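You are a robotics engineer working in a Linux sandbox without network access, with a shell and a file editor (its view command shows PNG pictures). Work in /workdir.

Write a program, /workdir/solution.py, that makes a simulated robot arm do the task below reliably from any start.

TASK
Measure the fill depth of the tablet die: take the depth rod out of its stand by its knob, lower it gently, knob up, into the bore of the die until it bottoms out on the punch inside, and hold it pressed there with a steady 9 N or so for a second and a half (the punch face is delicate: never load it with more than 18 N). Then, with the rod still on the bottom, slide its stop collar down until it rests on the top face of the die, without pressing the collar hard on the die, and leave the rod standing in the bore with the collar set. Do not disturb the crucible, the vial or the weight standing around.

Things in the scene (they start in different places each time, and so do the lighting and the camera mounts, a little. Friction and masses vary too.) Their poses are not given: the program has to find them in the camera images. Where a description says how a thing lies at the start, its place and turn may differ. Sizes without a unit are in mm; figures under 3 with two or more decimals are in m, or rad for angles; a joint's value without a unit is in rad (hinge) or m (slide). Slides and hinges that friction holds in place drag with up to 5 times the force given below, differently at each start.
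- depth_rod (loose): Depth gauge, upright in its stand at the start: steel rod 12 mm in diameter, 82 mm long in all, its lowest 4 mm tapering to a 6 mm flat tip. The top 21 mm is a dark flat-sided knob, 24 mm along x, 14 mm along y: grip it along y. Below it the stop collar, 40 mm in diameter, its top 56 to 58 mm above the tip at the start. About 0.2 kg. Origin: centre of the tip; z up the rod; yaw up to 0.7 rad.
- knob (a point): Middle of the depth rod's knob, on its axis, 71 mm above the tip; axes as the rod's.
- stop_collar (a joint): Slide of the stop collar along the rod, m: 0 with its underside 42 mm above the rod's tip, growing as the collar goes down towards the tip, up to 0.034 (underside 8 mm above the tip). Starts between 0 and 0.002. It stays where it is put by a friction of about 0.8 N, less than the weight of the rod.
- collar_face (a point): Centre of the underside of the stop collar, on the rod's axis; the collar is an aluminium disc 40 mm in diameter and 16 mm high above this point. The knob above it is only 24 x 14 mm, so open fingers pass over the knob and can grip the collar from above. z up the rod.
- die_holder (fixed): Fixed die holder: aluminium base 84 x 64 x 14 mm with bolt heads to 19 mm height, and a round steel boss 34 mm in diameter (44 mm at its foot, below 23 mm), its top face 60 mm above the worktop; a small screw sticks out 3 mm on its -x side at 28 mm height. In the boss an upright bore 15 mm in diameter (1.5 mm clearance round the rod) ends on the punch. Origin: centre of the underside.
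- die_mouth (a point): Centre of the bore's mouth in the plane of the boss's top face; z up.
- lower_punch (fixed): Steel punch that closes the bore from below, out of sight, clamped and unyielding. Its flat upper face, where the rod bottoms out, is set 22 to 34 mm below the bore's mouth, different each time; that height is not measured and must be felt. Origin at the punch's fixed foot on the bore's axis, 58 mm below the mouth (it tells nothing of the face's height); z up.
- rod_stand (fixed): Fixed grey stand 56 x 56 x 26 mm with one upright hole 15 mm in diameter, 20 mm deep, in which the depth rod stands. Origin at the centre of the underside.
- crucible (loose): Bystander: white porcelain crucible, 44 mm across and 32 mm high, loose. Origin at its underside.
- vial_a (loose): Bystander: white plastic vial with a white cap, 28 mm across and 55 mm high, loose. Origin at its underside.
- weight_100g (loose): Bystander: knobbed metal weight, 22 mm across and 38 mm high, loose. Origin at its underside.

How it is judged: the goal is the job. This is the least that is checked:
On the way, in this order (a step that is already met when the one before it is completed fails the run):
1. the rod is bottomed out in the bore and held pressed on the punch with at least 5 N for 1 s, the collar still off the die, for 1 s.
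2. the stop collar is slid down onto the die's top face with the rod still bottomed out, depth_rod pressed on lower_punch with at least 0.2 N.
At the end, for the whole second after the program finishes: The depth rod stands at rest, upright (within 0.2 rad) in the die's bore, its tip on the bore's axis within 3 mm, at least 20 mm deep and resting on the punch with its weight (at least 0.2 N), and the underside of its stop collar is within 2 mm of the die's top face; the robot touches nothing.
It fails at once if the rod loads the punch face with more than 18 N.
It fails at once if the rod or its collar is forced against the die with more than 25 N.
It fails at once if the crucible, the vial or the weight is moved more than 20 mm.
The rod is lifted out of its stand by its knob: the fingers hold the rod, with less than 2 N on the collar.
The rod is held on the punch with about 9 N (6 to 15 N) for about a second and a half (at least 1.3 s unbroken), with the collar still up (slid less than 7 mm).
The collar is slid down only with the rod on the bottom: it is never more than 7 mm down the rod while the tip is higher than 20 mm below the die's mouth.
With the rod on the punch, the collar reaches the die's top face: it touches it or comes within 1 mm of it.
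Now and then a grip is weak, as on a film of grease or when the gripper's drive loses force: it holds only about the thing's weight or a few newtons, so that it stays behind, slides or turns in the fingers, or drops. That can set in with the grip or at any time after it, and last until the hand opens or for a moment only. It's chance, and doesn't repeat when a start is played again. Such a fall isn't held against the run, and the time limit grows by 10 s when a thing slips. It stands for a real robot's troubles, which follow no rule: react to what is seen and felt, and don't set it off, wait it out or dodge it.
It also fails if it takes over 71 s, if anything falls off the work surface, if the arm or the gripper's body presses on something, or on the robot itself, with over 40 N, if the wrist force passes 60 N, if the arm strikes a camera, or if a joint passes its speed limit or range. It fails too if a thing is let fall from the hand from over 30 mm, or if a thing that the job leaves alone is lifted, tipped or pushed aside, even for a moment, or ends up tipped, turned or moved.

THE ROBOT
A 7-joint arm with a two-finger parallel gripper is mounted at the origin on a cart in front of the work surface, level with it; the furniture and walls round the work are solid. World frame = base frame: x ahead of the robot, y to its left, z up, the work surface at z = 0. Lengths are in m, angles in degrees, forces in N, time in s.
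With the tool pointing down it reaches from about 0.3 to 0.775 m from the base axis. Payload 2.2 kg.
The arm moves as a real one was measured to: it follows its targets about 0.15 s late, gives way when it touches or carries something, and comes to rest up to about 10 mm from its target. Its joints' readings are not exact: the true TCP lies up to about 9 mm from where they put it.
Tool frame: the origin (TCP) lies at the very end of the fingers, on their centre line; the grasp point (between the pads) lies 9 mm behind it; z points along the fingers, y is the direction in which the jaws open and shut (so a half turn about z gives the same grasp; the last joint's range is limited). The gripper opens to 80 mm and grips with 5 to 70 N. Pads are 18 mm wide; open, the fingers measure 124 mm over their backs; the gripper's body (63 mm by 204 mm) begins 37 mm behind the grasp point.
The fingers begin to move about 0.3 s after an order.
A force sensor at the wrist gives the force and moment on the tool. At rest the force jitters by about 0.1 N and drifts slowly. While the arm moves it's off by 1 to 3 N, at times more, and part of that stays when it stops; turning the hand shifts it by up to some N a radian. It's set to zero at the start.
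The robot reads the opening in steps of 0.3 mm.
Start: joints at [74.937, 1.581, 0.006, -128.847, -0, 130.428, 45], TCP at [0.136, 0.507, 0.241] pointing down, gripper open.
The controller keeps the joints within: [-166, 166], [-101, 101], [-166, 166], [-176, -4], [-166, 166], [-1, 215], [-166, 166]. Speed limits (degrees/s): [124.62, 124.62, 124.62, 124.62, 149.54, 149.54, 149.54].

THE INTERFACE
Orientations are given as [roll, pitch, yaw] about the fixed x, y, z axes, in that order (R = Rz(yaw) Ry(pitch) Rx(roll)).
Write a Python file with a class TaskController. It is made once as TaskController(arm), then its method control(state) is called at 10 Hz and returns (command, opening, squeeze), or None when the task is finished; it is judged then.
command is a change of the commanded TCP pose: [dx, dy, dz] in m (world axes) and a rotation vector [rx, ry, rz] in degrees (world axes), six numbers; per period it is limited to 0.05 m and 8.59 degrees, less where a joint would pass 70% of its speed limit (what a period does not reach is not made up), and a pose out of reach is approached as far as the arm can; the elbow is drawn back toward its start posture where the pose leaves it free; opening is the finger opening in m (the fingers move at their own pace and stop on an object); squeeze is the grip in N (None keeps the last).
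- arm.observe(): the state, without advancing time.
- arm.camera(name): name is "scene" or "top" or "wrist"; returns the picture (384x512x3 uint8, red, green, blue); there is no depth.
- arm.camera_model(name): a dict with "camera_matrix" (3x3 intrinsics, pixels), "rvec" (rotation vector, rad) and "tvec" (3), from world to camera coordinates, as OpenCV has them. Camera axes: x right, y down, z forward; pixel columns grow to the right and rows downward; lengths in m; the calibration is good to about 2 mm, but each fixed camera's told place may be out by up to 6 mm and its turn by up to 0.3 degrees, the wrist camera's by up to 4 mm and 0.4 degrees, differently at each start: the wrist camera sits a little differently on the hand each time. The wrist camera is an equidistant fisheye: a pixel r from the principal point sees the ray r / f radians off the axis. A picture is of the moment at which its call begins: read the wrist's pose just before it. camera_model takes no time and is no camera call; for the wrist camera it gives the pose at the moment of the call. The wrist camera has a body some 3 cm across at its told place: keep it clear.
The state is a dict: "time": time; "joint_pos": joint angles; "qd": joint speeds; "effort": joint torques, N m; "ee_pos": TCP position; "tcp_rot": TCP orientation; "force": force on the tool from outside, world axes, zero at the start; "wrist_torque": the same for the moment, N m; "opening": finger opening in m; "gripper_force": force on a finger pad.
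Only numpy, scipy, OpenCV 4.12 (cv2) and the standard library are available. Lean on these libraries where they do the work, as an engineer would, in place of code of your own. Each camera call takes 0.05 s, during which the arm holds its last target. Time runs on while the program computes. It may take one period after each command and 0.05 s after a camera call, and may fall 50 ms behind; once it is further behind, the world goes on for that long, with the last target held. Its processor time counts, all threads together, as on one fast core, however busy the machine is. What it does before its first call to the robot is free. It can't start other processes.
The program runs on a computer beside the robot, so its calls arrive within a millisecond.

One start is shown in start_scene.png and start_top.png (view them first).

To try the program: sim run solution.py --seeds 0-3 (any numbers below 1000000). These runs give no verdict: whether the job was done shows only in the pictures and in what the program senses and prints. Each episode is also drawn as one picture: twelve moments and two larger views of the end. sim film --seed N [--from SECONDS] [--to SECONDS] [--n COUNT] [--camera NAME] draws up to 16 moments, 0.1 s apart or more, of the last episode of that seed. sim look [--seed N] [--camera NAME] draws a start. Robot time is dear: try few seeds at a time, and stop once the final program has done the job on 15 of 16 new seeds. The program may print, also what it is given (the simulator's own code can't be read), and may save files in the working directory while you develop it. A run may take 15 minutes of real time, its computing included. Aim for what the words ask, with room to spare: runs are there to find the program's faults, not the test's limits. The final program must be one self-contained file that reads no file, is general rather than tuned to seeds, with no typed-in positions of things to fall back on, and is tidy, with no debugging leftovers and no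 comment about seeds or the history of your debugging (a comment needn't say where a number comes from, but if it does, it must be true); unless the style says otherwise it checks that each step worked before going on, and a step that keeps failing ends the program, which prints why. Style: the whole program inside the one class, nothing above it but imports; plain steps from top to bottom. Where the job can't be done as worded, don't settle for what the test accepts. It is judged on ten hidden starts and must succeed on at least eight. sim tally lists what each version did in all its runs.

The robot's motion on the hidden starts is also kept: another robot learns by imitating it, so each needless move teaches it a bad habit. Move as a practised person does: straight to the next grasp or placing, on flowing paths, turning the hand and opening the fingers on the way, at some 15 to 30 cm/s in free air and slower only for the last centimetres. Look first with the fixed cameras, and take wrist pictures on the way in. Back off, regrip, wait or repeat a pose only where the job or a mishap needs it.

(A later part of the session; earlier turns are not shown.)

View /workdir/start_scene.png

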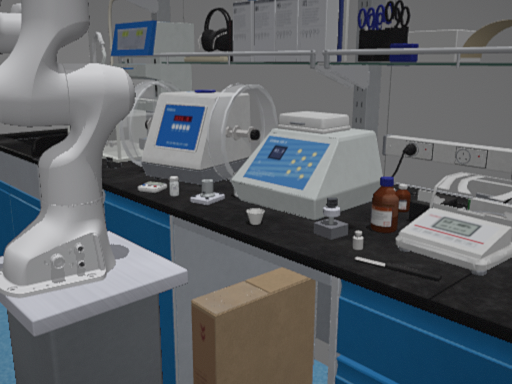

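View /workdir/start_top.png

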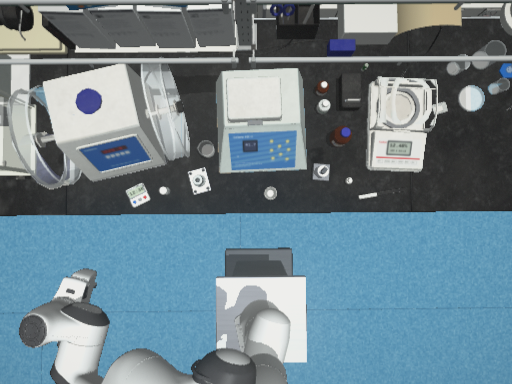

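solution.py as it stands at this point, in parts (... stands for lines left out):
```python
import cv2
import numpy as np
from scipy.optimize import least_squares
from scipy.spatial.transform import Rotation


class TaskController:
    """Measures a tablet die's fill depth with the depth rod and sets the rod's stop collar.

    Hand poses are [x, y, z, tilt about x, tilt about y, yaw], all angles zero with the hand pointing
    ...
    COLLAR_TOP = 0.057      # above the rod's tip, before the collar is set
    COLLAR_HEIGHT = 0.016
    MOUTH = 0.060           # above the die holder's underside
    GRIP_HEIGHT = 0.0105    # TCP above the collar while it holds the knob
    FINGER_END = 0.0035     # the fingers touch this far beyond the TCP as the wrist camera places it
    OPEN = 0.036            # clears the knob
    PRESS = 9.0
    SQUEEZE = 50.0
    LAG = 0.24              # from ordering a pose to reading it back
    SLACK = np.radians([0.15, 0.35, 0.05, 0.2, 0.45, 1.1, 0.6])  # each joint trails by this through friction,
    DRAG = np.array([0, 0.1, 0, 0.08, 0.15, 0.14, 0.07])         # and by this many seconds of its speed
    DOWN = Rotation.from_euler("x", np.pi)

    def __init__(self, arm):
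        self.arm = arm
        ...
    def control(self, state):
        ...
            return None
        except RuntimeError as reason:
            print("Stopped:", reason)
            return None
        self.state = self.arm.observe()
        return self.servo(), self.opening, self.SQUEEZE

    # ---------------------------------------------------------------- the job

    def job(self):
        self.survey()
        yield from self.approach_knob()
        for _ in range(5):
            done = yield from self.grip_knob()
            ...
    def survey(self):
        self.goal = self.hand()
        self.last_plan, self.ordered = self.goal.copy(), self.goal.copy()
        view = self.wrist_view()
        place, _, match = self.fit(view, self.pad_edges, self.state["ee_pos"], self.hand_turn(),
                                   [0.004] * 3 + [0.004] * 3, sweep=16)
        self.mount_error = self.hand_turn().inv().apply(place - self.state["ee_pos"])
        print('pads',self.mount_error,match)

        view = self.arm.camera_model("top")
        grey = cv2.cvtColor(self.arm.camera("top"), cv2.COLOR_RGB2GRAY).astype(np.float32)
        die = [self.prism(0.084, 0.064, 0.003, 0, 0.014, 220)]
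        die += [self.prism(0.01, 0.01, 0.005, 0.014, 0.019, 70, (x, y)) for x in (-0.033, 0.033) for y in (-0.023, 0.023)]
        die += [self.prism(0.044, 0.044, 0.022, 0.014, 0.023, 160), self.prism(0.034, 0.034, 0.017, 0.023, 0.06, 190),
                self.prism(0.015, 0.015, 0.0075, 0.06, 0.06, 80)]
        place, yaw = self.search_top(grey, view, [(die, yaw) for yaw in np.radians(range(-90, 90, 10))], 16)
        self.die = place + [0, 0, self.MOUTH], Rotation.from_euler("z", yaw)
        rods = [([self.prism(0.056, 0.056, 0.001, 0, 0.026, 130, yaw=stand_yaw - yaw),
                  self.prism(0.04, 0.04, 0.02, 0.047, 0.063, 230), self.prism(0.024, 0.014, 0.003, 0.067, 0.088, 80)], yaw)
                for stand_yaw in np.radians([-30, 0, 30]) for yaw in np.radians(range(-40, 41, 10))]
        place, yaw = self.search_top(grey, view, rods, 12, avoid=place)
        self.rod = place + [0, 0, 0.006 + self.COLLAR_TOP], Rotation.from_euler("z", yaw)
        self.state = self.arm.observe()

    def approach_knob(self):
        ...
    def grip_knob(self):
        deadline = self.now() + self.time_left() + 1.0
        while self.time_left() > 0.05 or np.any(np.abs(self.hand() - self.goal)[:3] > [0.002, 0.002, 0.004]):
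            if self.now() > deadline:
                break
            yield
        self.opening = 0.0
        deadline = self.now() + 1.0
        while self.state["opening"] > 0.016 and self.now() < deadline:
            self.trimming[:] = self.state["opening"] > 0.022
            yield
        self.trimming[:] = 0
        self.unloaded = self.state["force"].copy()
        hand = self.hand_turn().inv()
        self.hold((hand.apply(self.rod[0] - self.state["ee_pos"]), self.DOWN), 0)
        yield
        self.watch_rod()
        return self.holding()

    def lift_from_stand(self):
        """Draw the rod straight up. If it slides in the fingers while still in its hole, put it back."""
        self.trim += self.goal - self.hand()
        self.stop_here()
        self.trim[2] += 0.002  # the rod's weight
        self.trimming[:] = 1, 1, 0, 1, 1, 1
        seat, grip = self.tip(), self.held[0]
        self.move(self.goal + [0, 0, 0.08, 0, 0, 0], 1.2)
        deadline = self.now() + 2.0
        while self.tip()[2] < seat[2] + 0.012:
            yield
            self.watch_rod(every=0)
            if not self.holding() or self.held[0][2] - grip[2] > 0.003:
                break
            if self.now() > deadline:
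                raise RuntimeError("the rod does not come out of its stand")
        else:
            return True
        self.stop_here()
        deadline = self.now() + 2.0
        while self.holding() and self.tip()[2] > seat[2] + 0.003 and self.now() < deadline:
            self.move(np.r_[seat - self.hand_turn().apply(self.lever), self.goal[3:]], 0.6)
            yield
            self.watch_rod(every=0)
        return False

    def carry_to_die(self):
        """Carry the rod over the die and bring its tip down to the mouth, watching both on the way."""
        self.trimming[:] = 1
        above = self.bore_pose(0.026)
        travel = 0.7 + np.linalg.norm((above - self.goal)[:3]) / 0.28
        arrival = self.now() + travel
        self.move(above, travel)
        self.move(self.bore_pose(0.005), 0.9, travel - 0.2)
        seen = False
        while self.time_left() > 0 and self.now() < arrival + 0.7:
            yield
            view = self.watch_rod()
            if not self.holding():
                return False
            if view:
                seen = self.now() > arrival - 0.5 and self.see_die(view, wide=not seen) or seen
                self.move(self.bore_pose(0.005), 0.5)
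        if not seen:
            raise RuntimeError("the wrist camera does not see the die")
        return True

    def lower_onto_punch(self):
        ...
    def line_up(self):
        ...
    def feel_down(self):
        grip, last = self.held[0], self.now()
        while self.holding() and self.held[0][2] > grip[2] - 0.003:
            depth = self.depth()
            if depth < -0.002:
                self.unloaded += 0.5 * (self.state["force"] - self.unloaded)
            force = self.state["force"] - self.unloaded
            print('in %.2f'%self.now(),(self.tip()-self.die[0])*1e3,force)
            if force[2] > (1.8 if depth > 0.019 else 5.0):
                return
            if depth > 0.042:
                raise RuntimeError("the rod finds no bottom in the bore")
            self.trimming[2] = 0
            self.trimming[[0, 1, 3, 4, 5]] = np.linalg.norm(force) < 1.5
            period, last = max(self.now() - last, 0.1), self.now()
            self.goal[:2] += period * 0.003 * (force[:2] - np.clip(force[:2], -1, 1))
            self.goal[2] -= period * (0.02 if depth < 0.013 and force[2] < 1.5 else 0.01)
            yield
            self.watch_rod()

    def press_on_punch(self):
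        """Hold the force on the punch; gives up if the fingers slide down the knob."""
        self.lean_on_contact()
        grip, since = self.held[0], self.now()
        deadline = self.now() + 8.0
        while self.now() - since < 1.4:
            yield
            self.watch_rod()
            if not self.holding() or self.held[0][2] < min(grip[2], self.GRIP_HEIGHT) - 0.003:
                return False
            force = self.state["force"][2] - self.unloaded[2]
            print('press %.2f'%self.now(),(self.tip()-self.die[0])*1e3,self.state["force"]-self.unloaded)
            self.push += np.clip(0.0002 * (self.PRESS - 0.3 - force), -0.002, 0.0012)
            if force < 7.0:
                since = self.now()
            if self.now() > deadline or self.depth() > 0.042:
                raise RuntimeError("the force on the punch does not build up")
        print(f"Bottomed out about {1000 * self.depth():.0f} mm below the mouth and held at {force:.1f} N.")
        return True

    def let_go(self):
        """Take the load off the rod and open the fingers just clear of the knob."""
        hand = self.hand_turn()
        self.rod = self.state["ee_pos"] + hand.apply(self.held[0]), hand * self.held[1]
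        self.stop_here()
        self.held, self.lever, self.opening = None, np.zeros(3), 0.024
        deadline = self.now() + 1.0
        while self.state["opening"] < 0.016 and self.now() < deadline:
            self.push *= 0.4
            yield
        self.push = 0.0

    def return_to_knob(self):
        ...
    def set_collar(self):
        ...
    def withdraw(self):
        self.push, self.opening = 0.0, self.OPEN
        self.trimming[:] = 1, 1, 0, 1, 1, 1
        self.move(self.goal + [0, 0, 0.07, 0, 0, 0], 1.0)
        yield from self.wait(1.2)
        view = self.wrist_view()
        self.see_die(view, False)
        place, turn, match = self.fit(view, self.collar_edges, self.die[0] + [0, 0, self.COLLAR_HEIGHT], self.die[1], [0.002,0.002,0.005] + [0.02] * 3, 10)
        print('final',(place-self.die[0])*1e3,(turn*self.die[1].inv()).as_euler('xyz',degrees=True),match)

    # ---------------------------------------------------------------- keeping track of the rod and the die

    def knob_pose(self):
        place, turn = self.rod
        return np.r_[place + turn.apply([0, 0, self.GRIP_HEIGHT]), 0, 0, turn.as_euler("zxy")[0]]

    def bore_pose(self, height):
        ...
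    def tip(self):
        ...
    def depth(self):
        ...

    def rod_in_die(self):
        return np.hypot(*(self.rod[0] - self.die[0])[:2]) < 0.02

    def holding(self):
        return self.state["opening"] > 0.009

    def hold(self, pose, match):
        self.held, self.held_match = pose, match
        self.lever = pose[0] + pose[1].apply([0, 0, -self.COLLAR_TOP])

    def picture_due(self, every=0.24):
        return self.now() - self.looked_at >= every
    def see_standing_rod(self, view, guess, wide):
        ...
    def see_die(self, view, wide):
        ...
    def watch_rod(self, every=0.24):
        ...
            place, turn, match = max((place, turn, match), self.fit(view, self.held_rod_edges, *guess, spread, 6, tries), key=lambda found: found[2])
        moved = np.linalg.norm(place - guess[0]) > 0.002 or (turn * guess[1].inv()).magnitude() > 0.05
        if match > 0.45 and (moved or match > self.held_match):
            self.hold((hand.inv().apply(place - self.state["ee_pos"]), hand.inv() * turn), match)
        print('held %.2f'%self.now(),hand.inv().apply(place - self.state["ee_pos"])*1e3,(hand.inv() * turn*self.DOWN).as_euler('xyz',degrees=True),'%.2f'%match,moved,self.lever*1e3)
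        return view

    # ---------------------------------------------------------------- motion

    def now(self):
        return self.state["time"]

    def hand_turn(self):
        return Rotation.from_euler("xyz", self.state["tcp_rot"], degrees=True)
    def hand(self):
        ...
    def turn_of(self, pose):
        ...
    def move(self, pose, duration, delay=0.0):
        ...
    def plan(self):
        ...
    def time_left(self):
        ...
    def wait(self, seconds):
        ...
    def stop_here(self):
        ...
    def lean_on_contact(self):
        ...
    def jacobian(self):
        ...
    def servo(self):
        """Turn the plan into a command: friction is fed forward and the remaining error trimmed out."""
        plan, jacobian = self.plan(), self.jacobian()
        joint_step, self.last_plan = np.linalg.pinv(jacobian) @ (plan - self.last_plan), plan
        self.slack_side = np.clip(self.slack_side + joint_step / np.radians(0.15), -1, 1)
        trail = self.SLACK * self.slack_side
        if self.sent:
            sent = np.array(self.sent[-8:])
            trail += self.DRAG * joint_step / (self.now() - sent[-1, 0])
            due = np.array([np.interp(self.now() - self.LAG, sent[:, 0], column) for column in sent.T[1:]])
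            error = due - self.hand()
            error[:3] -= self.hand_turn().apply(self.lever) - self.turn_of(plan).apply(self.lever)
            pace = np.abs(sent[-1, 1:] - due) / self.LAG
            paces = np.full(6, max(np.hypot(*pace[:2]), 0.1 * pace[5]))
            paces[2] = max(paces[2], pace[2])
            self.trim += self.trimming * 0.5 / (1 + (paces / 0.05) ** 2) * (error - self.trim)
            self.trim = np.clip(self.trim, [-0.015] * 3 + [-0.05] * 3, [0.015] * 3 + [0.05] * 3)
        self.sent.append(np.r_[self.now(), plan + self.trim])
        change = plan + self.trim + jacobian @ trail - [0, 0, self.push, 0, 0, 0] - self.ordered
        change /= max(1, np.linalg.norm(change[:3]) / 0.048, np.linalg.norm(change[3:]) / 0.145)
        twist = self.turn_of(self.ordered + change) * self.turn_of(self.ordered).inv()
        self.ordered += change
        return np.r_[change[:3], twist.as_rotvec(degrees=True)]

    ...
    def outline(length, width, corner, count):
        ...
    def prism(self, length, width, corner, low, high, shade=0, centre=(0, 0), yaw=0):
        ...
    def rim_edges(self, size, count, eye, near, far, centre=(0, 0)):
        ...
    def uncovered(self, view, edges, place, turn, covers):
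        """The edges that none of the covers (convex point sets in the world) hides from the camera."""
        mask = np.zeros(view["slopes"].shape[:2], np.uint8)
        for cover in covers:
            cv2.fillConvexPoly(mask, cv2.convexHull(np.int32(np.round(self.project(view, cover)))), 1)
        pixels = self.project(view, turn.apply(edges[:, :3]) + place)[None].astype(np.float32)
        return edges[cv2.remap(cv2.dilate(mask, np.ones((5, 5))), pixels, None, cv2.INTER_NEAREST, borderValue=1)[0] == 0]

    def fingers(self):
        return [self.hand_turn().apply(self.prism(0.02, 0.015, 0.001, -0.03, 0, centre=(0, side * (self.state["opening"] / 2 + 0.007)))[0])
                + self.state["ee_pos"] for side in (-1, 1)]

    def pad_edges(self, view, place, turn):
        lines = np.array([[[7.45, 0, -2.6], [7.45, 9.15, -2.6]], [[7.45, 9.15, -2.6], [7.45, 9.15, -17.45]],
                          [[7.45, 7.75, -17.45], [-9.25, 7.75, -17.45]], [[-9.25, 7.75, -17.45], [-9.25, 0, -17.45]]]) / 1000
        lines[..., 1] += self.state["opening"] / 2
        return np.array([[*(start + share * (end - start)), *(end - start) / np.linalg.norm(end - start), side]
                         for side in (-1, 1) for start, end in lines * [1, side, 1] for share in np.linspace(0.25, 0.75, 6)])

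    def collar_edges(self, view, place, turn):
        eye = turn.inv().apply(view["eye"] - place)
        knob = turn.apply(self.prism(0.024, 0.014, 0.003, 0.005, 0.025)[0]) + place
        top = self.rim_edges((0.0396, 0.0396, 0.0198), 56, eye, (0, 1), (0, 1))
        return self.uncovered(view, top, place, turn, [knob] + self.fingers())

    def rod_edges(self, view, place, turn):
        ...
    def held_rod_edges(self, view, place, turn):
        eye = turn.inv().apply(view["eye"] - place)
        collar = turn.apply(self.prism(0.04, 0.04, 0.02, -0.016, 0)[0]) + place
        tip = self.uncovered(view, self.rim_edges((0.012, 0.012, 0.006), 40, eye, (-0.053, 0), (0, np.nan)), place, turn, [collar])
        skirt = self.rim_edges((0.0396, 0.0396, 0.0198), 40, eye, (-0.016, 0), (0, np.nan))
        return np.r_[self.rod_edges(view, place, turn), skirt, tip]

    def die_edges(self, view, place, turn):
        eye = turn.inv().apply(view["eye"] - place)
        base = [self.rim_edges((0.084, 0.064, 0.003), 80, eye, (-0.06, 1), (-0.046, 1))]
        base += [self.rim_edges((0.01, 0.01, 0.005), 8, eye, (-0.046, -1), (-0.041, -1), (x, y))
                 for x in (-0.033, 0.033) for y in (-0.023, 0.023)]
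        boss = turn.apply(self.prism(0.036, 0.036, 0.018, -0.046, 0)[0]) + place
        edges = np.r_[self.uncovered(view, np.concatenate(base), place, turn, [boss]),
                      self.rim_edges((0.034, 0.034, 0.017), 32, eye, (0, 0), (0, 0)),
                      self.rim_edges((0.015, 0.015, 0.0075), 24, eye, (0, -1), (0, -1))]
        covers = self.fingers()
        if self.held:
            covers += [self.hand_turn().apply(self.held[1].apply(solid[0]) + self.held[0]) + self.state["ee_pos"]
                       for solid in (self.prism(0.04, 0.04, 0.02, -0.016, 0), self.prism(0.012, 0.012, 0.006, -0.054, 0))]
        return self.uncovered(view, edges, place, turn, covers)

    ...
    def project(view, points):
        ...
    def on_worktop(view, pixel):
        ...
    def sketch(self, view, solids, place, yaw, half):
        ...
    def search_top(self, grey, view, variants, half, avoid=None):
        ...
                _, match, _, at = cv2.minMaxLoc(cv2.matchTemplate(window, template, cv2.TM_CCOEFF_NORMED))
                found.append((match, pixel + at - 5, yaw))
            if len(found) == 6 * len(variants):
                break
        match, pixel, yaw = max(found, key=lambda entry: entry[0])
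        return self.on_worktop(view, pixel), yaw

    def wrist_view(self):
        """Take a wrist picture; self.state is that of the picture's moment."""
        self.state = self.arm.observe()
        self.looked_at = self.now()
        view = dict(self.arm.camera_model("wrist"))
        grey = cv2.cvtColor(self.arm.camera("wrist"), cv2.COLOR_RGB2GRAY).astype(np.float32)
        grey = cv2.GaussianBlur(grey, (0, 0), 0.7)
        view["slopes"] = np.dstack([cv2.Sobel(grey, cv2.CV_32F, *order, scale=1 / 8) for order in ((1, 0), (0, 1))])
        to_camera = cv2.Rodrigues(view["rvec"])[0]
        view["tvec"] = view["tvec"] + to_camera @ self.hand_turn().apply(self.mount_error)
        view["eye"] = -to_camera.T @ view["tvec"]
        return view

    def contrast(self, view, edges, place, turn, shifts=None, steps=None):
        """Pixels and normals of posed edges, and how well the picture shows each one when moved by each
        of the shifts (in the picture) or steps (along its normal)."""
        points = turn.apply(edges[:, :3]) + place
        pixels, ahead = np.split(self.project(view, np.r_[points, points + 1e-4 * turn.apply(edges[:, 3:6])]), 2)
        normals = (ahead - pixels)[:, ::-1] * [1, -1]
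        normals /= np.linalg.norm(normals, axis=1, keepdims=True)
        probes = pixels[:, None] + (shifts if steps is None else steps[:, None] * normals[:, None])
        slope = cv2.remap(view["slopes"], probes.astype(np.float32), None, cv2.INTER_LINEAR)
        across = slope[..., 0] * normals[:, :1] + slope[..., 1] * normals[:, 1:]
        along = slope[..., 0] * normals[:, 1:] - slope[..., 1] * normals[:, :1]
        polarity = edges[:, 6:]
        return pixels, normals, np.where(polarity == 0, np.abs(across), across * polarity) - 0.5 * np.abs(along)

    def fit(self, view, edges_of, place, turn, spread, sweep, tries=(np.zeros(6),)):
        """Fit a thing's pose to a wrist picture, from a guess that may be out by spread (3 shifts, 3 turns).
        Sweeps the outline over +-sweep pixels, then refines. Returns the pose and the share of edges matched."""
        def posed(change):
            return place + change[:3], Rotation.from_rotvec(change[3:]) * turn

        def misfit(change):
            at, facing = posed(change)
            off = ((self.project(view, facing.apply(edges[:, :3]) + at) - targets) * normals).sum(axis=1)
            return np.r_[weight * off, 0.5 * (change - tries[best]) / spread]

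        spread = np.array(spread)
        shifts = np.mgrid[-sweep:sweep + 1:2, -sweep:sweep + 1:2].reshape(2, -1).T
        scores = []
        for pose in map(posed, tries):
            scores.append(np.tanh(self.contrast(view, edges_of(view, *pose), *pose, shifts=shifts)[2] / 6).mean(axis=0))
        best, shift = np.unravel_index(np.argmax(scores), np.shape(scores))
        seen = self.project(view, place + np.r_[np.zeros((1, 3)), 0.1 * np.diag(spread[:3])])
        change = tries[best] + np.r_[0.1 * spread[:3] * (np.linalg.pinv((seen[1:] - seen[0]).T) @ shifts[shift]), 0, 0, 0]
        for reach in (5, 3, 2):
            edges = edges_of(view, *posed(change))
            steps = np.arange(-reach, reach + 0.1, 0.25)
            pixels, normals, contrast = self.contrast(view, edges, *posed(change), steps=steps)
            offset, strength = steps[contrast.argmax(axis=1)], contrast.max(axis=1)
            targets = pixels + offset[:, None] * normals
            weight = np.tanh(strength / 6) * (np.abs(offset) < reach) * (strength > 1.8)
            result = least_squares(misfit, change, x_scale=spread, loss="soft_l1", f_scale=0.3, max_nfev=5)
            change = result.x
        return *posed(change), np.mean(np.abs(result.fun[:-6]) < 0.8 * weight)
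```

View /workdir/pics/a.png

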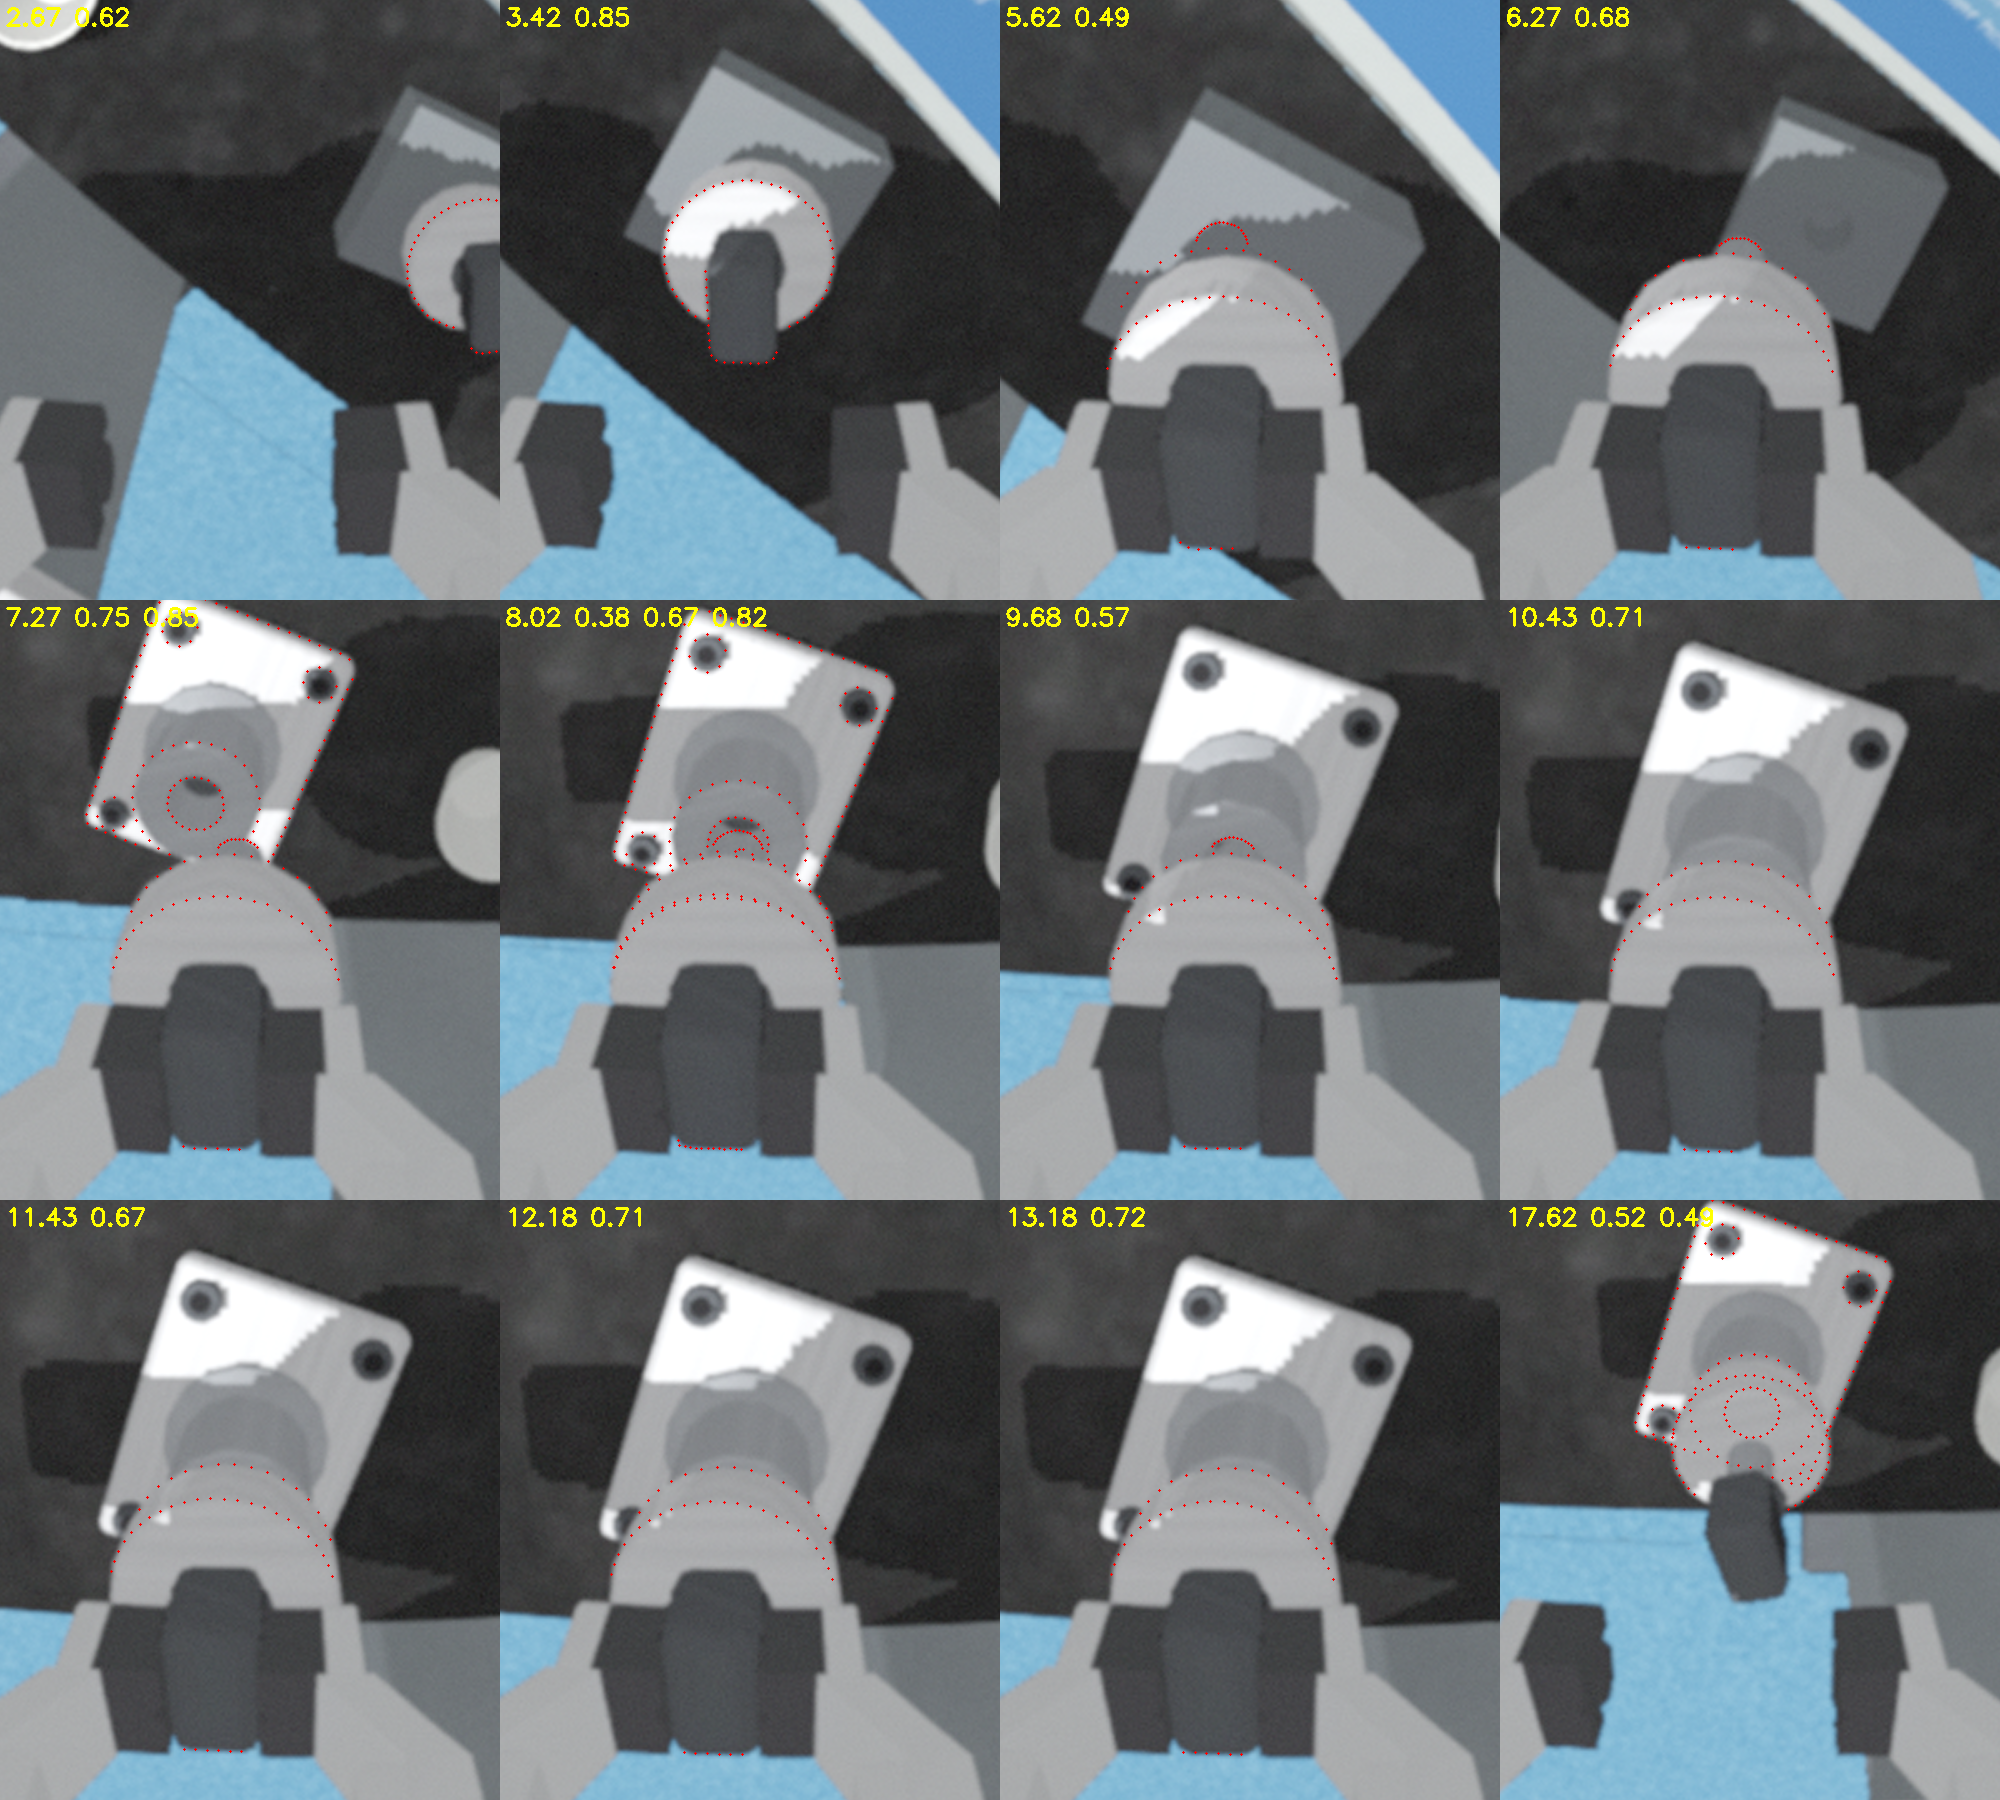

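```bash
cd /workdir; python3 - <<'E'
s=open('solution.py').read()
def rep(a,b,n=1):
    global s
    assert s.count(a)>=1,a
    s=s.replace(a,b)
def between(a,b,new):
    global s
    i=s.index(a);j=s.index(b,i);s=s[:i]+new+s[j:]
between("    LAG = 0.24 ","    DOWN =",'''    LAG = np.array([0.26, 0.24, 0.28, 0.25, 0.25, 0.25])        # from ordering a pose to reading it back
    SLACK = np.radians([0.12, 0.4, 0.05, 0.2, 0.5, 1.1, 0.55])  # each joint trails by this through friction
''')
rep("            trail += self.DRAG * joint_step / (self.now() - sent[-1, 0])\n","")
rep("        trail = self.SLACK * self.slack_side\n","")
rep("jacobian @ trail","jacobian @ (self.SLACK * self.slack_side)")
rep("np.interp(self.now() - self.LAG, sent[:, 0], column) for column in sent.T[1:]","np.interp(self.now() - lag, sent[:, 0], column) for lag, column in zip(self.LAG, sent.T[1:])")
rep("(paces / 0.05) ** 2","(paces / 0.04) ** 4")
rep("np.radians(range(-40, 41, 10))]","np.radians(range(-90, 90, 12))]")
# views
between("    def wrist_view(self):","    def contrast(self",'''    def wrist_view(self):
        """Take a wrist picture, described in the tool frame; self.state becomes that of its moment."""
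        self.state = self.arm.observe()
        self.looked_at = self.now()
        view = dict(self.arm.camera_model("wrist"))
        grey = cv2.cvtColor(self.arm.camera("wrist"), cv2.COLOR_RGB2GRAY).astype(np.float32)
        grey = cv2.GaussianBlur(grey, (0, 0), 0.7)
        view["slopes"] = np.dstack([cv2.Sobel(grey, cv2.CV_32F, *order, scale=1 / 8) for order in ((1, 0), (0, 1))])
        from_world = Rotation.from_rotvec(view["rvec"])
        from_tool = from_world * self.hand_turn()
        view["tvec"] = view["tvec"] + from_world.apply(self.state["ee_pos"]) + from_tool.apply(self.mount_error)
        view["rvec"], view["eye"] = from_tool.as_rotvec(), -from_tool.inv().apply(view["tvec"])
        return view

''')
between("    def fingers(self):","    def pad_edges",'''    def fingers(self):
        middle = self.state["opening"] / 2 + 0.007
        return [self.prism(0.018, 0.014, 0.001, -0.03, -0.001, centre=(0, y))[0] for y in (-middle, middle)]

''')
between("    def collar_edges(","    def die_edges",'''    def knob_edges(self, view, place, turn):
        eye = turn.inv().apply(view["eye"] - place)
        foot = self.rim_edges((0.0225, 0.014, 0.003), 56, eye, (0.006, -1), (0, np.nan))
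        top = self.rim_edges((0.0235, 0.0135, 0.003), 40, eye, (0, np.nan), (0.025, 0))
        return self.uncovered(view, np.r_[foot[np.abs(foot[:, 1]) < 0.005], top], place, turn, self.fingers())

    def rod_edges(self, view, place, turn):
        eye = turn.inv().apply(view["eye"] - place)
        knob = turn.apply(self.prism(0.024, 0.014, 0.003, 0.005, 0.025)[0]) + place
        collar = np.r_[self.rim_edges((0.0396, 0.0396, 0.0198), 56, eye, (0, 1), (0, 1)),
                       self.rim_edges((0.0396, 0.0396, 0.0198), 40, eye, (-0.016, 0), (0, np.nan))]
        return np.r_[self.uncovered(view, collar, place, turn, [knob] + self.fingers()), self.knob_edges(view, place, turn)]

    def tip_edges(self, view, place, turn):
        tip = self.rim_edges((0.012, 0.012, 0.006), 40, turn.inv().apply(view["eye"] - place), (-0.053, 1), (0, np.nan))
        return self.uncovered(view, tip, place, turn, [turn.apply(self.prism(0.04, 0.04, 0.02, -0.016, 0)[0]) + place])

    def held_rod_edges(self, view, place, turn):
        return np.r_[self.rod_edges(view, place, turn), self.tip_edges(view, place, turn)]

''')
rep('''self.hand_turn().apply(self.held[1].apply(solid[0]) + self.held[0]) + self.state["ee_pos"]''','''self.held[1].apply(solid[0]) + self.held[0]''')
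rep("convex point sets in the world","convex point sets")
rep('''        place, _, match = self.fit(view, self.pad_edges, self.state["ee_pos"], self.hand_turn(),
                                   [0.004] * 3 + [0.004] * 3, sweep=16)
        self.mount_error = self.hand_turn().inv().apply(place - self.state["ee_pos"])
''','''        self.mount_error, _, match = self.fit(view, self.pad_edges, np.zeros(3), Rotation.identity(), [0.004] * 6, 16)
''')
rep('''            return np.r_[weight * off, 0.5 * (change - tries[best]) / spread]''','''            return np.r_[weight * np.sign(off) * np.sqrt(np.log1p((off / tolerance) ** 2)), (change - tries[best]) / spread]''')
rep("for reach in (5, 3, 2):","for reach, tolerance in ((5, 2.0), (3, 1.0), (2, 0.7)):")
rep('''            result = least_squares(misfit, change, x_scale=spread, loss="soft_l1", f_scale=0.3, max_nfev=5)''','''            result = least_squares(misfit, change, x_scale=spread, max_nfev=5)''')
rep("np.abs(result.fun[:-6]) < 0.8 * weight","np.abs(result.fun[:-6]) < weight")
between("    def hold(self, pose","    # ---------------------------------------------------------------- motion",'''    def hold(self, place, turn):
        self.held, self.lever = (place, turn), place + turn.apply([0, 0, -self.COLLAR_TOP])

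    def in_tool(self, place, turn):
        back = self.hand_turn().inv()
        return back.apply(place - self.state["ee_pos"]), back * turn

    def in_world(self, place, turn):
        return self.state["ee_pos"] + self.hand_turn().apply(place), self.hand_turn() * turn

    def picture_due(self, every=0.3):
        return self.now() - self.looked_at >= every

    def see_standing_rod(self, view, guess, wide):
        tries = [np.r_[np.zeros(5), spin] for spin in (-0.3, -0.15, 0, 0.15, 0.3)] if wide else [np.zeros(6)]
        *pose, match = self.fit(view, self.rod_edges, *self.in_tool(guess[0], Rotation.from_euler("z", guess[1].as_euler("zxy")[0])),
                                [0.005] * 3 + [0.005, 0.005, 0.2], 30 if wide else 6, tries)
        place,turn=self.in_world(*pose);print('rod %.2f'%self.now(),place,turn.as_euler('xyz',degrees=True),'%.2f'%match)
        if match > 0.5:
            self.rod = self.in_world(*pose)
        return match > 0.5

    def see_die(self, view, wide):
        *pose, match = self.fit(view, self.die_edges, *self.in_tool(*self.die), [0.01] * 5 + [0.1], 30 if wide else 4)
        place,turn=self.in_world(*pose);print('die %.2f'%self.now(),place,turn.as_euler('xyz',degrees=True),'%.2f'%match, self.tip()-place)
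        if match > 0.55:
            self.die = self.in_world(*pose)
        return match > 0.55

    def see_knob_foot(self, view):
        """Where along the fingers the dark knob ends against the bright collar, or None."""
        heights = np.arange(-0.012, 0.028, 0.0002)
        foot = np.array([[self.grip[0] + 0.011, y, height, 0, 1, 0, 1] for y in (-0.002, 0, 0.002) for height in heights])
        contrast = self.contrast(view, foot, np.zeros(3), Rotation.identity(), steps=np.zeros(1))[2].reshape(3, -1).mean(axis=0)
        self.dbg=contrast
        peaks = find_peaks(contrast, height=12)[0]
        return heights[peaks[0]] if len(peaks) else None

    def see_tip(self, view):
        """Refine the rod's pose in the fingers, if its tip shows clearly against the worktop."""
        to_collar = self.held[0] + [0, 0, 0.005]
        pitches = [Rotation.from_euler("y", angle) for angle in np.radians([-4, 0, 4, 8])]
        tries = [np.r_[pitch.apply(to_collar) - to_collar, pitch.as_rotvec()] for pitch in pitches]
        *pose, match = self.fit(view, self.held_rod_edges, *self.held, [0.001, 0.0005, 0.001, 0.005, 0.015, 0.005], 2, tries)
        tip = self.tip_edges(view, *pose)
        clear = len(tip) > 5 and np.mean(self.contrast(view, tip, *pose, steps=np.array([-0.5, 0, 0.5]))[2].max(axis=1) > 6)
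        print('tip %.2f'%self.now(),pose[0]*1e3,(pose[1]*self.DOWN).as_euler('xyz',degrees=True),'%.2f %.2f %d'%(match,clear,len(tip)),(pose[0]+pose[1].apply([0,0,-.057]))*1e3)
        if match > 0.5 and clear > 0.7:
            self.hold(*pose)

    def watch_rod(self, every=0.3):
        """If a picture is due, take it, follow the rod's sliding in the fingers, and return the picture."""
        if not self.picture_due(every):
            return None
        view = self.wrist_view()
        foot = self.see_knob_foot(view)
        print('foot %.2f'%self.now(),foot)
        if foot is not None:
            if self.first_foot is None:
                self.first_foot = foot
            slide = foot - self.first_foot - self.slid
            if abs(slide) > 0.001:
                self.slid += slide
                self.hold(self.held[0] + [0, 0, slide], self.held[1])
        return view

''')
rep("from scipy.spatial","from scipy.signal import find_peaks\nfrom scipy.spatial")
rep('''        hand = self.hand_turn().inv()
        self.hold((hand.apply(self.rod[0] - self.state["ee_pos"]), self.DOWN), 0)
        yield
        self.watch_rod()
''','''        self.grip = self.in_tool(*self.rod)[0] * [1, 0, 1]
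        self.hold(self.grip, self.DOWN)
        self.first_foot, self.slid = None, 0.0
        yield
        self.watch_rod(every=0)
''')
rep("seat, grip = self.tip(), self.held[0]","seat = self.tip()")
rep("self.held[0][2] - grip[2] > 0.003","self.slid > 0.003")
rep('''            yield
            self.watch_rod(every=0)
            if not self.holding() or self.slid''','''            yield
            if self.tip()[2] > seat[2] + 0.003:
                self.watch_rod(every=0)
            if not self.holding() or self.slid''')
rep('''                seen = self.now() > arrival - 0.5 and''','''                if self.now() < arrival - 0.2:
                    self.see_tip(view)
                seen = self.now() > arrival - 0.5 and''')
rep("grip, last = self.held[0], self.now()","slid, last = self.slid, self.now()")
rep("self.held[0][2] > grip[2] - 0.003","self.slid > slid - 0.003")
rep("grip, since = self.held[0], self.now()","since = self.now()")
rep("self.held[0][2] < min(grip[2], self.GRIP_HEIGHT) - 0.003","self.slid < -0.003")
rep('''        hand = self.hand_turn()
        self.rod = self.state["ee_pos"] + hand.apply(self.held[0]), hand * self.held[1]
''','''        self.rod = self.in_world(*self.held)
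''')
between("        view = self.wrist_view()\n        self.see_die(view, False)","    # ------------------------------------",'''        view = self.wrist_view()
        *pose, match = self.fit(view, self.knob_edges, *self.in_tool(*self.rod), [0.003,0.003,0.001,0.01,0.01,0.2], 10)
        place,turn=self.in_world(*pose)
        print('final',(place-self.die[0])*1e3,(self.rod[0]-self.die[0])*1e3,turn.as_euler('xyz',degrees=True),match)

''')
open('solution.py','w').write(s)
E
cat > replay.py <<'E'
import pickle,sys,numpy as np,cv2,time
from solution import TaskController as T
from scipy.spatial.transform import Rotation as Ro
np.set_printoptions(precision=4,suppress=True,linewidth=200)
class A:
    def observe(s): return s.e[1]
    def camera_model(s,n): return (s.top if n=='top' else s.e)[2]
    def camera(s,n): return (s.top if n=='top' else s.e)[3]
for seed in sys.argv[1:]:
    r=pickle.load(open(f'd/r{seed}.pkl','rb'));a=A();c=T(a);a.e=r['im'][0];a.top=r['im'][1];c.state=a.e[1]
    t=time.process_time();c.survey();print('survey',time.process_time()-t,c.rod[1].as_euler('xyz',degrees=True))
    seen=False;sd=False
    for e in r['im'][2:]:
        a.e=e;c.state=e[1]
        if e[1]['opening']>.03 and c.held is None: seen=c.see_standing_rod(c.wrist_view(),c.rod,not seen) or seen
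        elif e[1]['opening']<.016:
            if c.held is None: c.grip=c.in_tool(*c.rod)[0]*[1,0,1];c.hold(c.grip,c.DOWN);c.first_foot=None;c.slid=0;print(c.grip)
            v=c.watch_rod(0);print('   peaks',np.sort(c.dbg)[-1],c.dbg[:50].max())
            if c.tip()[2]>.03 and np.linalg.norm((c.tip()-c.die[0])[:2])>.004: t=time.process_time();c.see_tip(v);print('   %.3f'%(time.process_time()-t))
            if np.linalg.norm((c.tip()-c.die[0])[:2])<.08 and c.depth()<0: sd=c.see_die(v,not sd) or sd
E
OMP_NUM_THREADS=1 python3 replay.py 0 1
```

```text
pads [-0.002   0.0008 -0.0022] 1.0
survey 0.32857303300000007 [ 0.  0. 54.]
rod 2.67 [ 0.4707 -0.0304  0.0654] [-0.2958  0.1503 49.8721] 0.75
rod 2.92 [ 0.4709 -0.0302  0.0662] [-0.2606  0.166  47.565 ] 0.79
rod 3.17 [ 0.4712 -0.0301  0.0662] [-0.0764  0.2837 48.5952] 0.85
rod 3.42 [ 0.4712 -0.0301  0.0659] [-0.1362  0.3178 48.0035] 0.80
[-0.0014  0.      0.0102]
foot 5.17 0.006000000000000047
   peaks 29.033716754168783 0.1644451091659033
foot 5.32 0.006000000000000047
   peaks 28.827996953359172 0.39489218709227164
foot 5.47 0.006000000000000047
   peaks 29.066739482088092 0.29567634433265993
foot 5.62 0.006000000000000047
   peaks 28.875193487124886 0.3161414398763164
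foot 5.77 0.006000000000000047
   peaks 28.60527982954307 0.44241551618091224
foot 6.02 0.006000000000000047
   peaks 28.38527359923663 0.21895499413441924
tip 6.02 [-1.7685 -0.1152 12.2866] [-0.1553 -0.6679 -0.0206] 0.72 1.00 14 [-2.4329  0.0395 69.2825]
   0.045
foot 6.27 0.006000000000000047
   peaks 28.690616158039774 0.310483557521384
tip 6.27 [-2.0033 -0.6711 12.659 ] [-0.094  -0.5324 -0.026 ] 0.76 1.00 14 [-2.5329 -0.5773 69.6565]
   0.046
foot 6.52 0.006000000000000047
   peaks 28.337234735951196 0.3906924768768721
tip 6.52 [-1.9477 -0.5751 12.5529] [-0.1483 -0.3972 -0.0465] 0.79 1.00 14 [-2.3427 -0.4272 69.5513]
   0.047
foot 6.77 0.006000000000000047
   peaks 28.556216216776647 0.49283996250584144
tip 6.77 [-1.4431 -0.1927 11.3979] [-0.1984 -2.9594 -0.0401] 0.59 0.30 10 [-4.3857  0.0068 68.3215]
   0.046
foot 7.02 0.006000000000000047
   peaks 28.738624079657797 0.4146706116651104
tip 7.02 [-2.2747 -0.2793 12.9223] [ 0.0355 -0.4001 -0.0685] 0.68 1.00 14 [-2.6728 -0.3142 69.9209]
   0.047
die 7.02 [0.4525 0.2136 0.0625] [ -0.0101  -0.4333 -19.7592] 0.87 [-0.0042 -0.0541  0.018 ]
foot 7.27 0.006000000000000047
   peaks 28.675793169063954 0.3254513969090309
tip 7.27 [-2.3136  0.2066 12.4825] [ 0.1153 -2.7176 -0.082 ] 0.63 0.00 8 [-5.0163  0.0958 69.4183]
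   0.046
die 7.27 [0.4528 0.214  0.0631] [  0.0025  -0.3203 -20.0087] 0.86 [-0.0046 -0.0134  0.0189]
foot 7.52 0.006000000000000047
   peaks 28.80181163599052 0.2731279615021763
die 7.52 [0.4526 0.2138 0.0628] [  0.4695  -0.3627 -19.9073] 0.84 [-0.0015  0.0004  0.0204]
foot 7.77 0.006000000000000047
   peaks 28.876941898227624 0.526788579907333
die 7.77 [0.4525 0.2138 0.0628] [  0.5871  -0.436  -19.9622] 0.85 [0.0007 0.0006 0.0159]
foot 8.02 0.006000000000000047
   peaks 29.029926570320725 0.2312768805939703
die 8.02 [0.4524 0.214  0.0628] [  0.524   -0.4771 -19.9148] 0.86 [-0.0004 -0.001   0.0037]
foot 8.93 0.006000000000000047
   peaks 28.366124428338964 0.47688658577845566
die 8.93 [0.4522 0.2144 0.0632] [  0.7275  -0.3797 -19.8157] 0.86 [ 0.0032 -0.0011  0.0032]
foot 9.18 0.006000000000000047
   peaks 28.561460389714185 0.5245464177139636
tip 9.18 [-2.3092  0.1929 12.5321] [ 0.0895 -2.5538 -0.0843] 0.58 0.00 9 [-4.8491  0.1076 69.4754]
   0.048
foot 9.43 0.006000000000000047
   peaks 28.635075816134886 0.4841721328088799
foot 9.68 0.006000000000000047
   peaks 28.313492335436234 0.28569922907601303
foot 9.93 0.005400000000000047
   peaks 29.982252846279337 0.2586516510705466
foot 10.18 0.005400000000000047
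   peaks 29.68471429094056 0.259448905435366
foot 10.43 0.005400000000000047
   peaks 29.710494434728016 0.25800142680123894
foot 10.68 0.005400000000000047
   peaks 29.3794492483446 0.2170030465891258
foot 10.93 0.005400000000000047
   peaks 28.99087859434849 0.15164948724160324
foot 11.18 0.005400000000000047
   peaks 28.341789092242607 0.2318780236286747
tip 11.18 [-3.4665 -0.5135 12.8427] [ 0.0077 -3.5685 -0.0748] 0.49 0.00 7 [-7.0143 -0.5166 69.7322]
   0.046
foot 11.43 0.004800000000000044
   peaks 29.69819455308078 0.32401664675809966
tip 11.43 [-3.4795 -0.4694 12.6551] [-0.0057 -4.0775 -0.0713] 0.43 0.00 7 [-7.5325 -0.4587 69.5108]
   0.047
foot 11.68 0.004800000000000044
   peaks 29.9184500786198 0.4176095550834695
tip 11.68 [-3.5743 -0.5151 12.7102] [-0.0037 -4.3246 -0.07  ] 0.44 0.00 5 [-7.8725 -0.5062 69.5479]
   0.046
foot 11.93 0.004800000000000044
   peaks 28.79209849035787 0.5447009482276185
tip 11.93 [-3.6288 -0.6458 12.5393] [ 0.0249 -3.3949 -0.07  ] 0.60 0.00 10 [-7.0042 -0.6664 69.4393]
   0.047
foot 12.18 0.0042000000000000405
   peaks 29.35387875533147 0.2169957239637059
tip 12.18 [-3.9705 -0.6486 12.5767] [ 0.0098 -3.7871 -0.0628] 0.58 0.00 10 [-7.7353 -0.6543 69.4523]
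   0.047
foot 12.43 0.0042000000000000405
   peaks 29.241979338840565 0.4729340913281575
tip 12.43 [-3.956  -0.6782 12.5663] [ 0.0076 -3.7265 -0.0656] 0.51 0.00 10 [-7.6607 -0.6815 69.4458]
   0.047
foot 12.68 0.0042000000000000405
   peaks 29.064651584569347 0.41954332335599115
tip 12.68 [-3.8129 -0.6761 12.4341] [ 0.026  -3.8221 -0.0676] 0.55 0.00 9 [-7.6125 -0.6974 69.3073]
   0.047
foot 12.93 0.0042000000000000405
   peaks 29.28947710737093 0.23405883421436502
tip 12.93 [-3.8829 -0.6695 12.5301] [ 0.0213 -3.8089 -0.0648] 0.63 0.00 9 [-7.6694 -0.6864 69.4042]
   0.047
foot 13.18 0.0042000000000000405
   peaks 29.099207245201743 0.3409508276501625
tip 13.18 [-3.8452 -0.6168 12.4656] [ 0.0113 -3.83   -0.0654] 0.61 0.00 9 [-7.6526 -0.6237 69.3383]
   0.045
foot 13.43 0.0042000000000000405
   peaks 29.483313750371035 0.3526737712923688
tip 13.43 [-3.9201 -0.6699 12.5104] [ 0.017  -3.8829 -0.0646] 0.60 0.00 8 [-7.78   -0.6825 69.3796]
   0.045
foot 13.68 0.0042000000000000405
   peaks 29.305552071732787 0.2814661970099726
tip 13.68 [-3.8237 -0.6696 12.4098] [ 0.0236 -3.8767 -0.0689] 0.56 0.00 9 [-7.6775 -0.6884 69.2794]
   0.045
pads [-0.0016 -0.0033 -0.0016] 1.0
survey 0.3225004199999999 [  0.   0. -42.]
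rod 2.20 [0.4501 0.088  0.0641] [  0.1993  -0.2581 -38.321 ] 0.92
rod 2.45 [0.4502 0.0883 0.0643] [  0.1375   0.3089 -38.2949] 0.82
rod 2.70 [0.4504 0.0881 0.0653] [  0.1651   0.0793 -38.3886] 0.78
rod 2.95 [0.4503 0.0883 0.0653] [  0.3117   0.1561 -38.1411] 0.84
rod 3.20 [0.4501 0.0886 0.0651] [  0.3166   0.3136 -37.9946] 0.87
[-0.0008  0.      0.0095]
foot 4.75 0.002600000000000038
   peaks 27.334782642839354 0.27213295707186863
foot 4.90 0.002600000000000038
   peaks 27.33621952501471 0.03975966909799931
foot 5.05 0.002600000000000038
   peaks 27.494783694784406 0.3320707739817211
foot 5.20 0.002600000000000038
   peaks 27.560954299385767 0.06238920993356271
foot 5.35 0.002600000000000038
   peaks 27.109230877215538 -0.13816266410398517
foot 5.50 0.002600000000000038
   peaks 27.45207791248384 0.30581575468379674
tip 5.50 [-1.7731  0.0089  9.6851] [ 0.0325 -2.545  -0.0023] 0.52 0.00 10 [-4.3041 -0.0233 66.6289]
   0.047
foot 5.75 0.002600000000000038
   peaks 27.19246987222183 0.020911086500163545
tip 5.75 [-1.7102 -0.0866  9.5483] [-0.0019 -2.2396  0.0001] 0.59 0.00 10 [-3.9377 -0.0847 66.5047]
   0.045
foot 6.00 0.002600000000000038
   peaks 26.610547076436163 0.13789932184547873
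tip 6.00 [-1.6784 -0.046   9.5283] [-0.0044 -2.2952  0.0022] 0.59 0.00 10 [-3.9611 -0.0417 66.4825]
   0.044
foot 6.25 0.002600000000000038
   peaks 27.238697656506886 0.06676948719683191
tip 6.25 [-1.8588  0.1156 10.4175] [-0.2998  0.9475 -0.0164] 0.81 1.00 18 [-0.9161  0.4136 67.4089]
   0.041
foot 6.50 0.002600000000000038
   peaks 27.450668696909492 0.18802211258413215
tip 6.50 [-2.2067  0.1493 10.8462] [-0.2694  1.0921 -0.0378] 0.78 1.00 18 [-1.1202  0.4166 67.8352]
   0.040
foot 6.75 0.002600000000000038
   peaks 27.560626561954166 0.18442096912302638
tip 6.75 [-1.6433  0.0512 10.1825] [-0.3433  1.0022 -0.0424] 0.72 0.83 18 [-0.646   0.3921 67.1727]
   0.044
foot 7.00 0.002600000000000038
   peaks 27.619595759580978 0.3096263030793808
tip 7.00 [-1.5849  0.0396  9.8655] [-0.4378  0.9365 -0.0497] 0.81 1.00 18 [-0.6529  0.4744 66.8562]
   0.048
foot 7.25 0.002600000000000038
   peaks 24.926996060822642 0.3023739841873581
tip 7.25 [-1.6374  0.0182  9.9641] [-0.516   0.9464 -0.0483] 0.73 1.00 18 [-0.6956  0.5308 66.954 ]
   0.043
die 7.25 [ 0.5075 -0.2696  0.0619] [-0.4843 -0.2623 17.4851] 0.90 [-0.0186  0.0604  0.03  ]
foot 7.50 0.002600000000000038
   peaks 24.149559726333276 0.16525234836593033
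tip 7.50 [-2.0463 -0.144  10.5023] [-0.6003  1.1239 -0.0489] 0.79 1.00 18 [-0.9278  0.4522 67.4882]
   0.046
die 7.50 [ 0.5071 -0.2696  0.0618] [-0.8095 -0.315  17.5449] 0.88 [-0.0113  0.0218  0.0282]
foot 7.75 0.002600000000000038
   peaks 24.031324869519718 0.08713874962415964
die 7.75 [ 0.5069 -0.2693  0.0617] [-1.2184 -0.0025 17.6251] 0.89 [-0.0028 -0.0009  0.0274]
foot 8.00 0.002600000000000038
   peaks 23.85138346198326 0.030420263996686875
tip 8.00 [-1.9999 -0.2202 10.17  ] [-0.5875 -1.1101 -0.0545] 0.51 0.00 14 [-3.1035  0.3653 67.1563]
   0.046
die 8.00 [ 0.5067 -0.2692  0.061 ] [-1.2097  0.2576 17.677 ] 0.88 [ 0.0051 -0.0037  0.0255]
foot 8.25 0.002600000000000038
   peaks 23.865532514095815 -0.025701600676436166
tip 8.25 [-2.0914 -0.2046 10.2208] [-0.5786 -1.3363 -0.0556] 0.52 0.00 13 [-3.4201  0.3723 67.2024]
   0.047
die 8.25 [ 0.5068 -0.2692  0.0614] [-1.2124  0.3968 17.7808] 0.86 [ 0.0057 -0.0003  0.0212]
foot 8.50 0.002600000000000038
   peaks 23.987856165676778 0.20355178342783775
die 8.50 [ 0.5067 -0.2693  0.0612] [-1.1251  0.208  17.8694] 0.90 [0.0023 0.001  0.0111]
```

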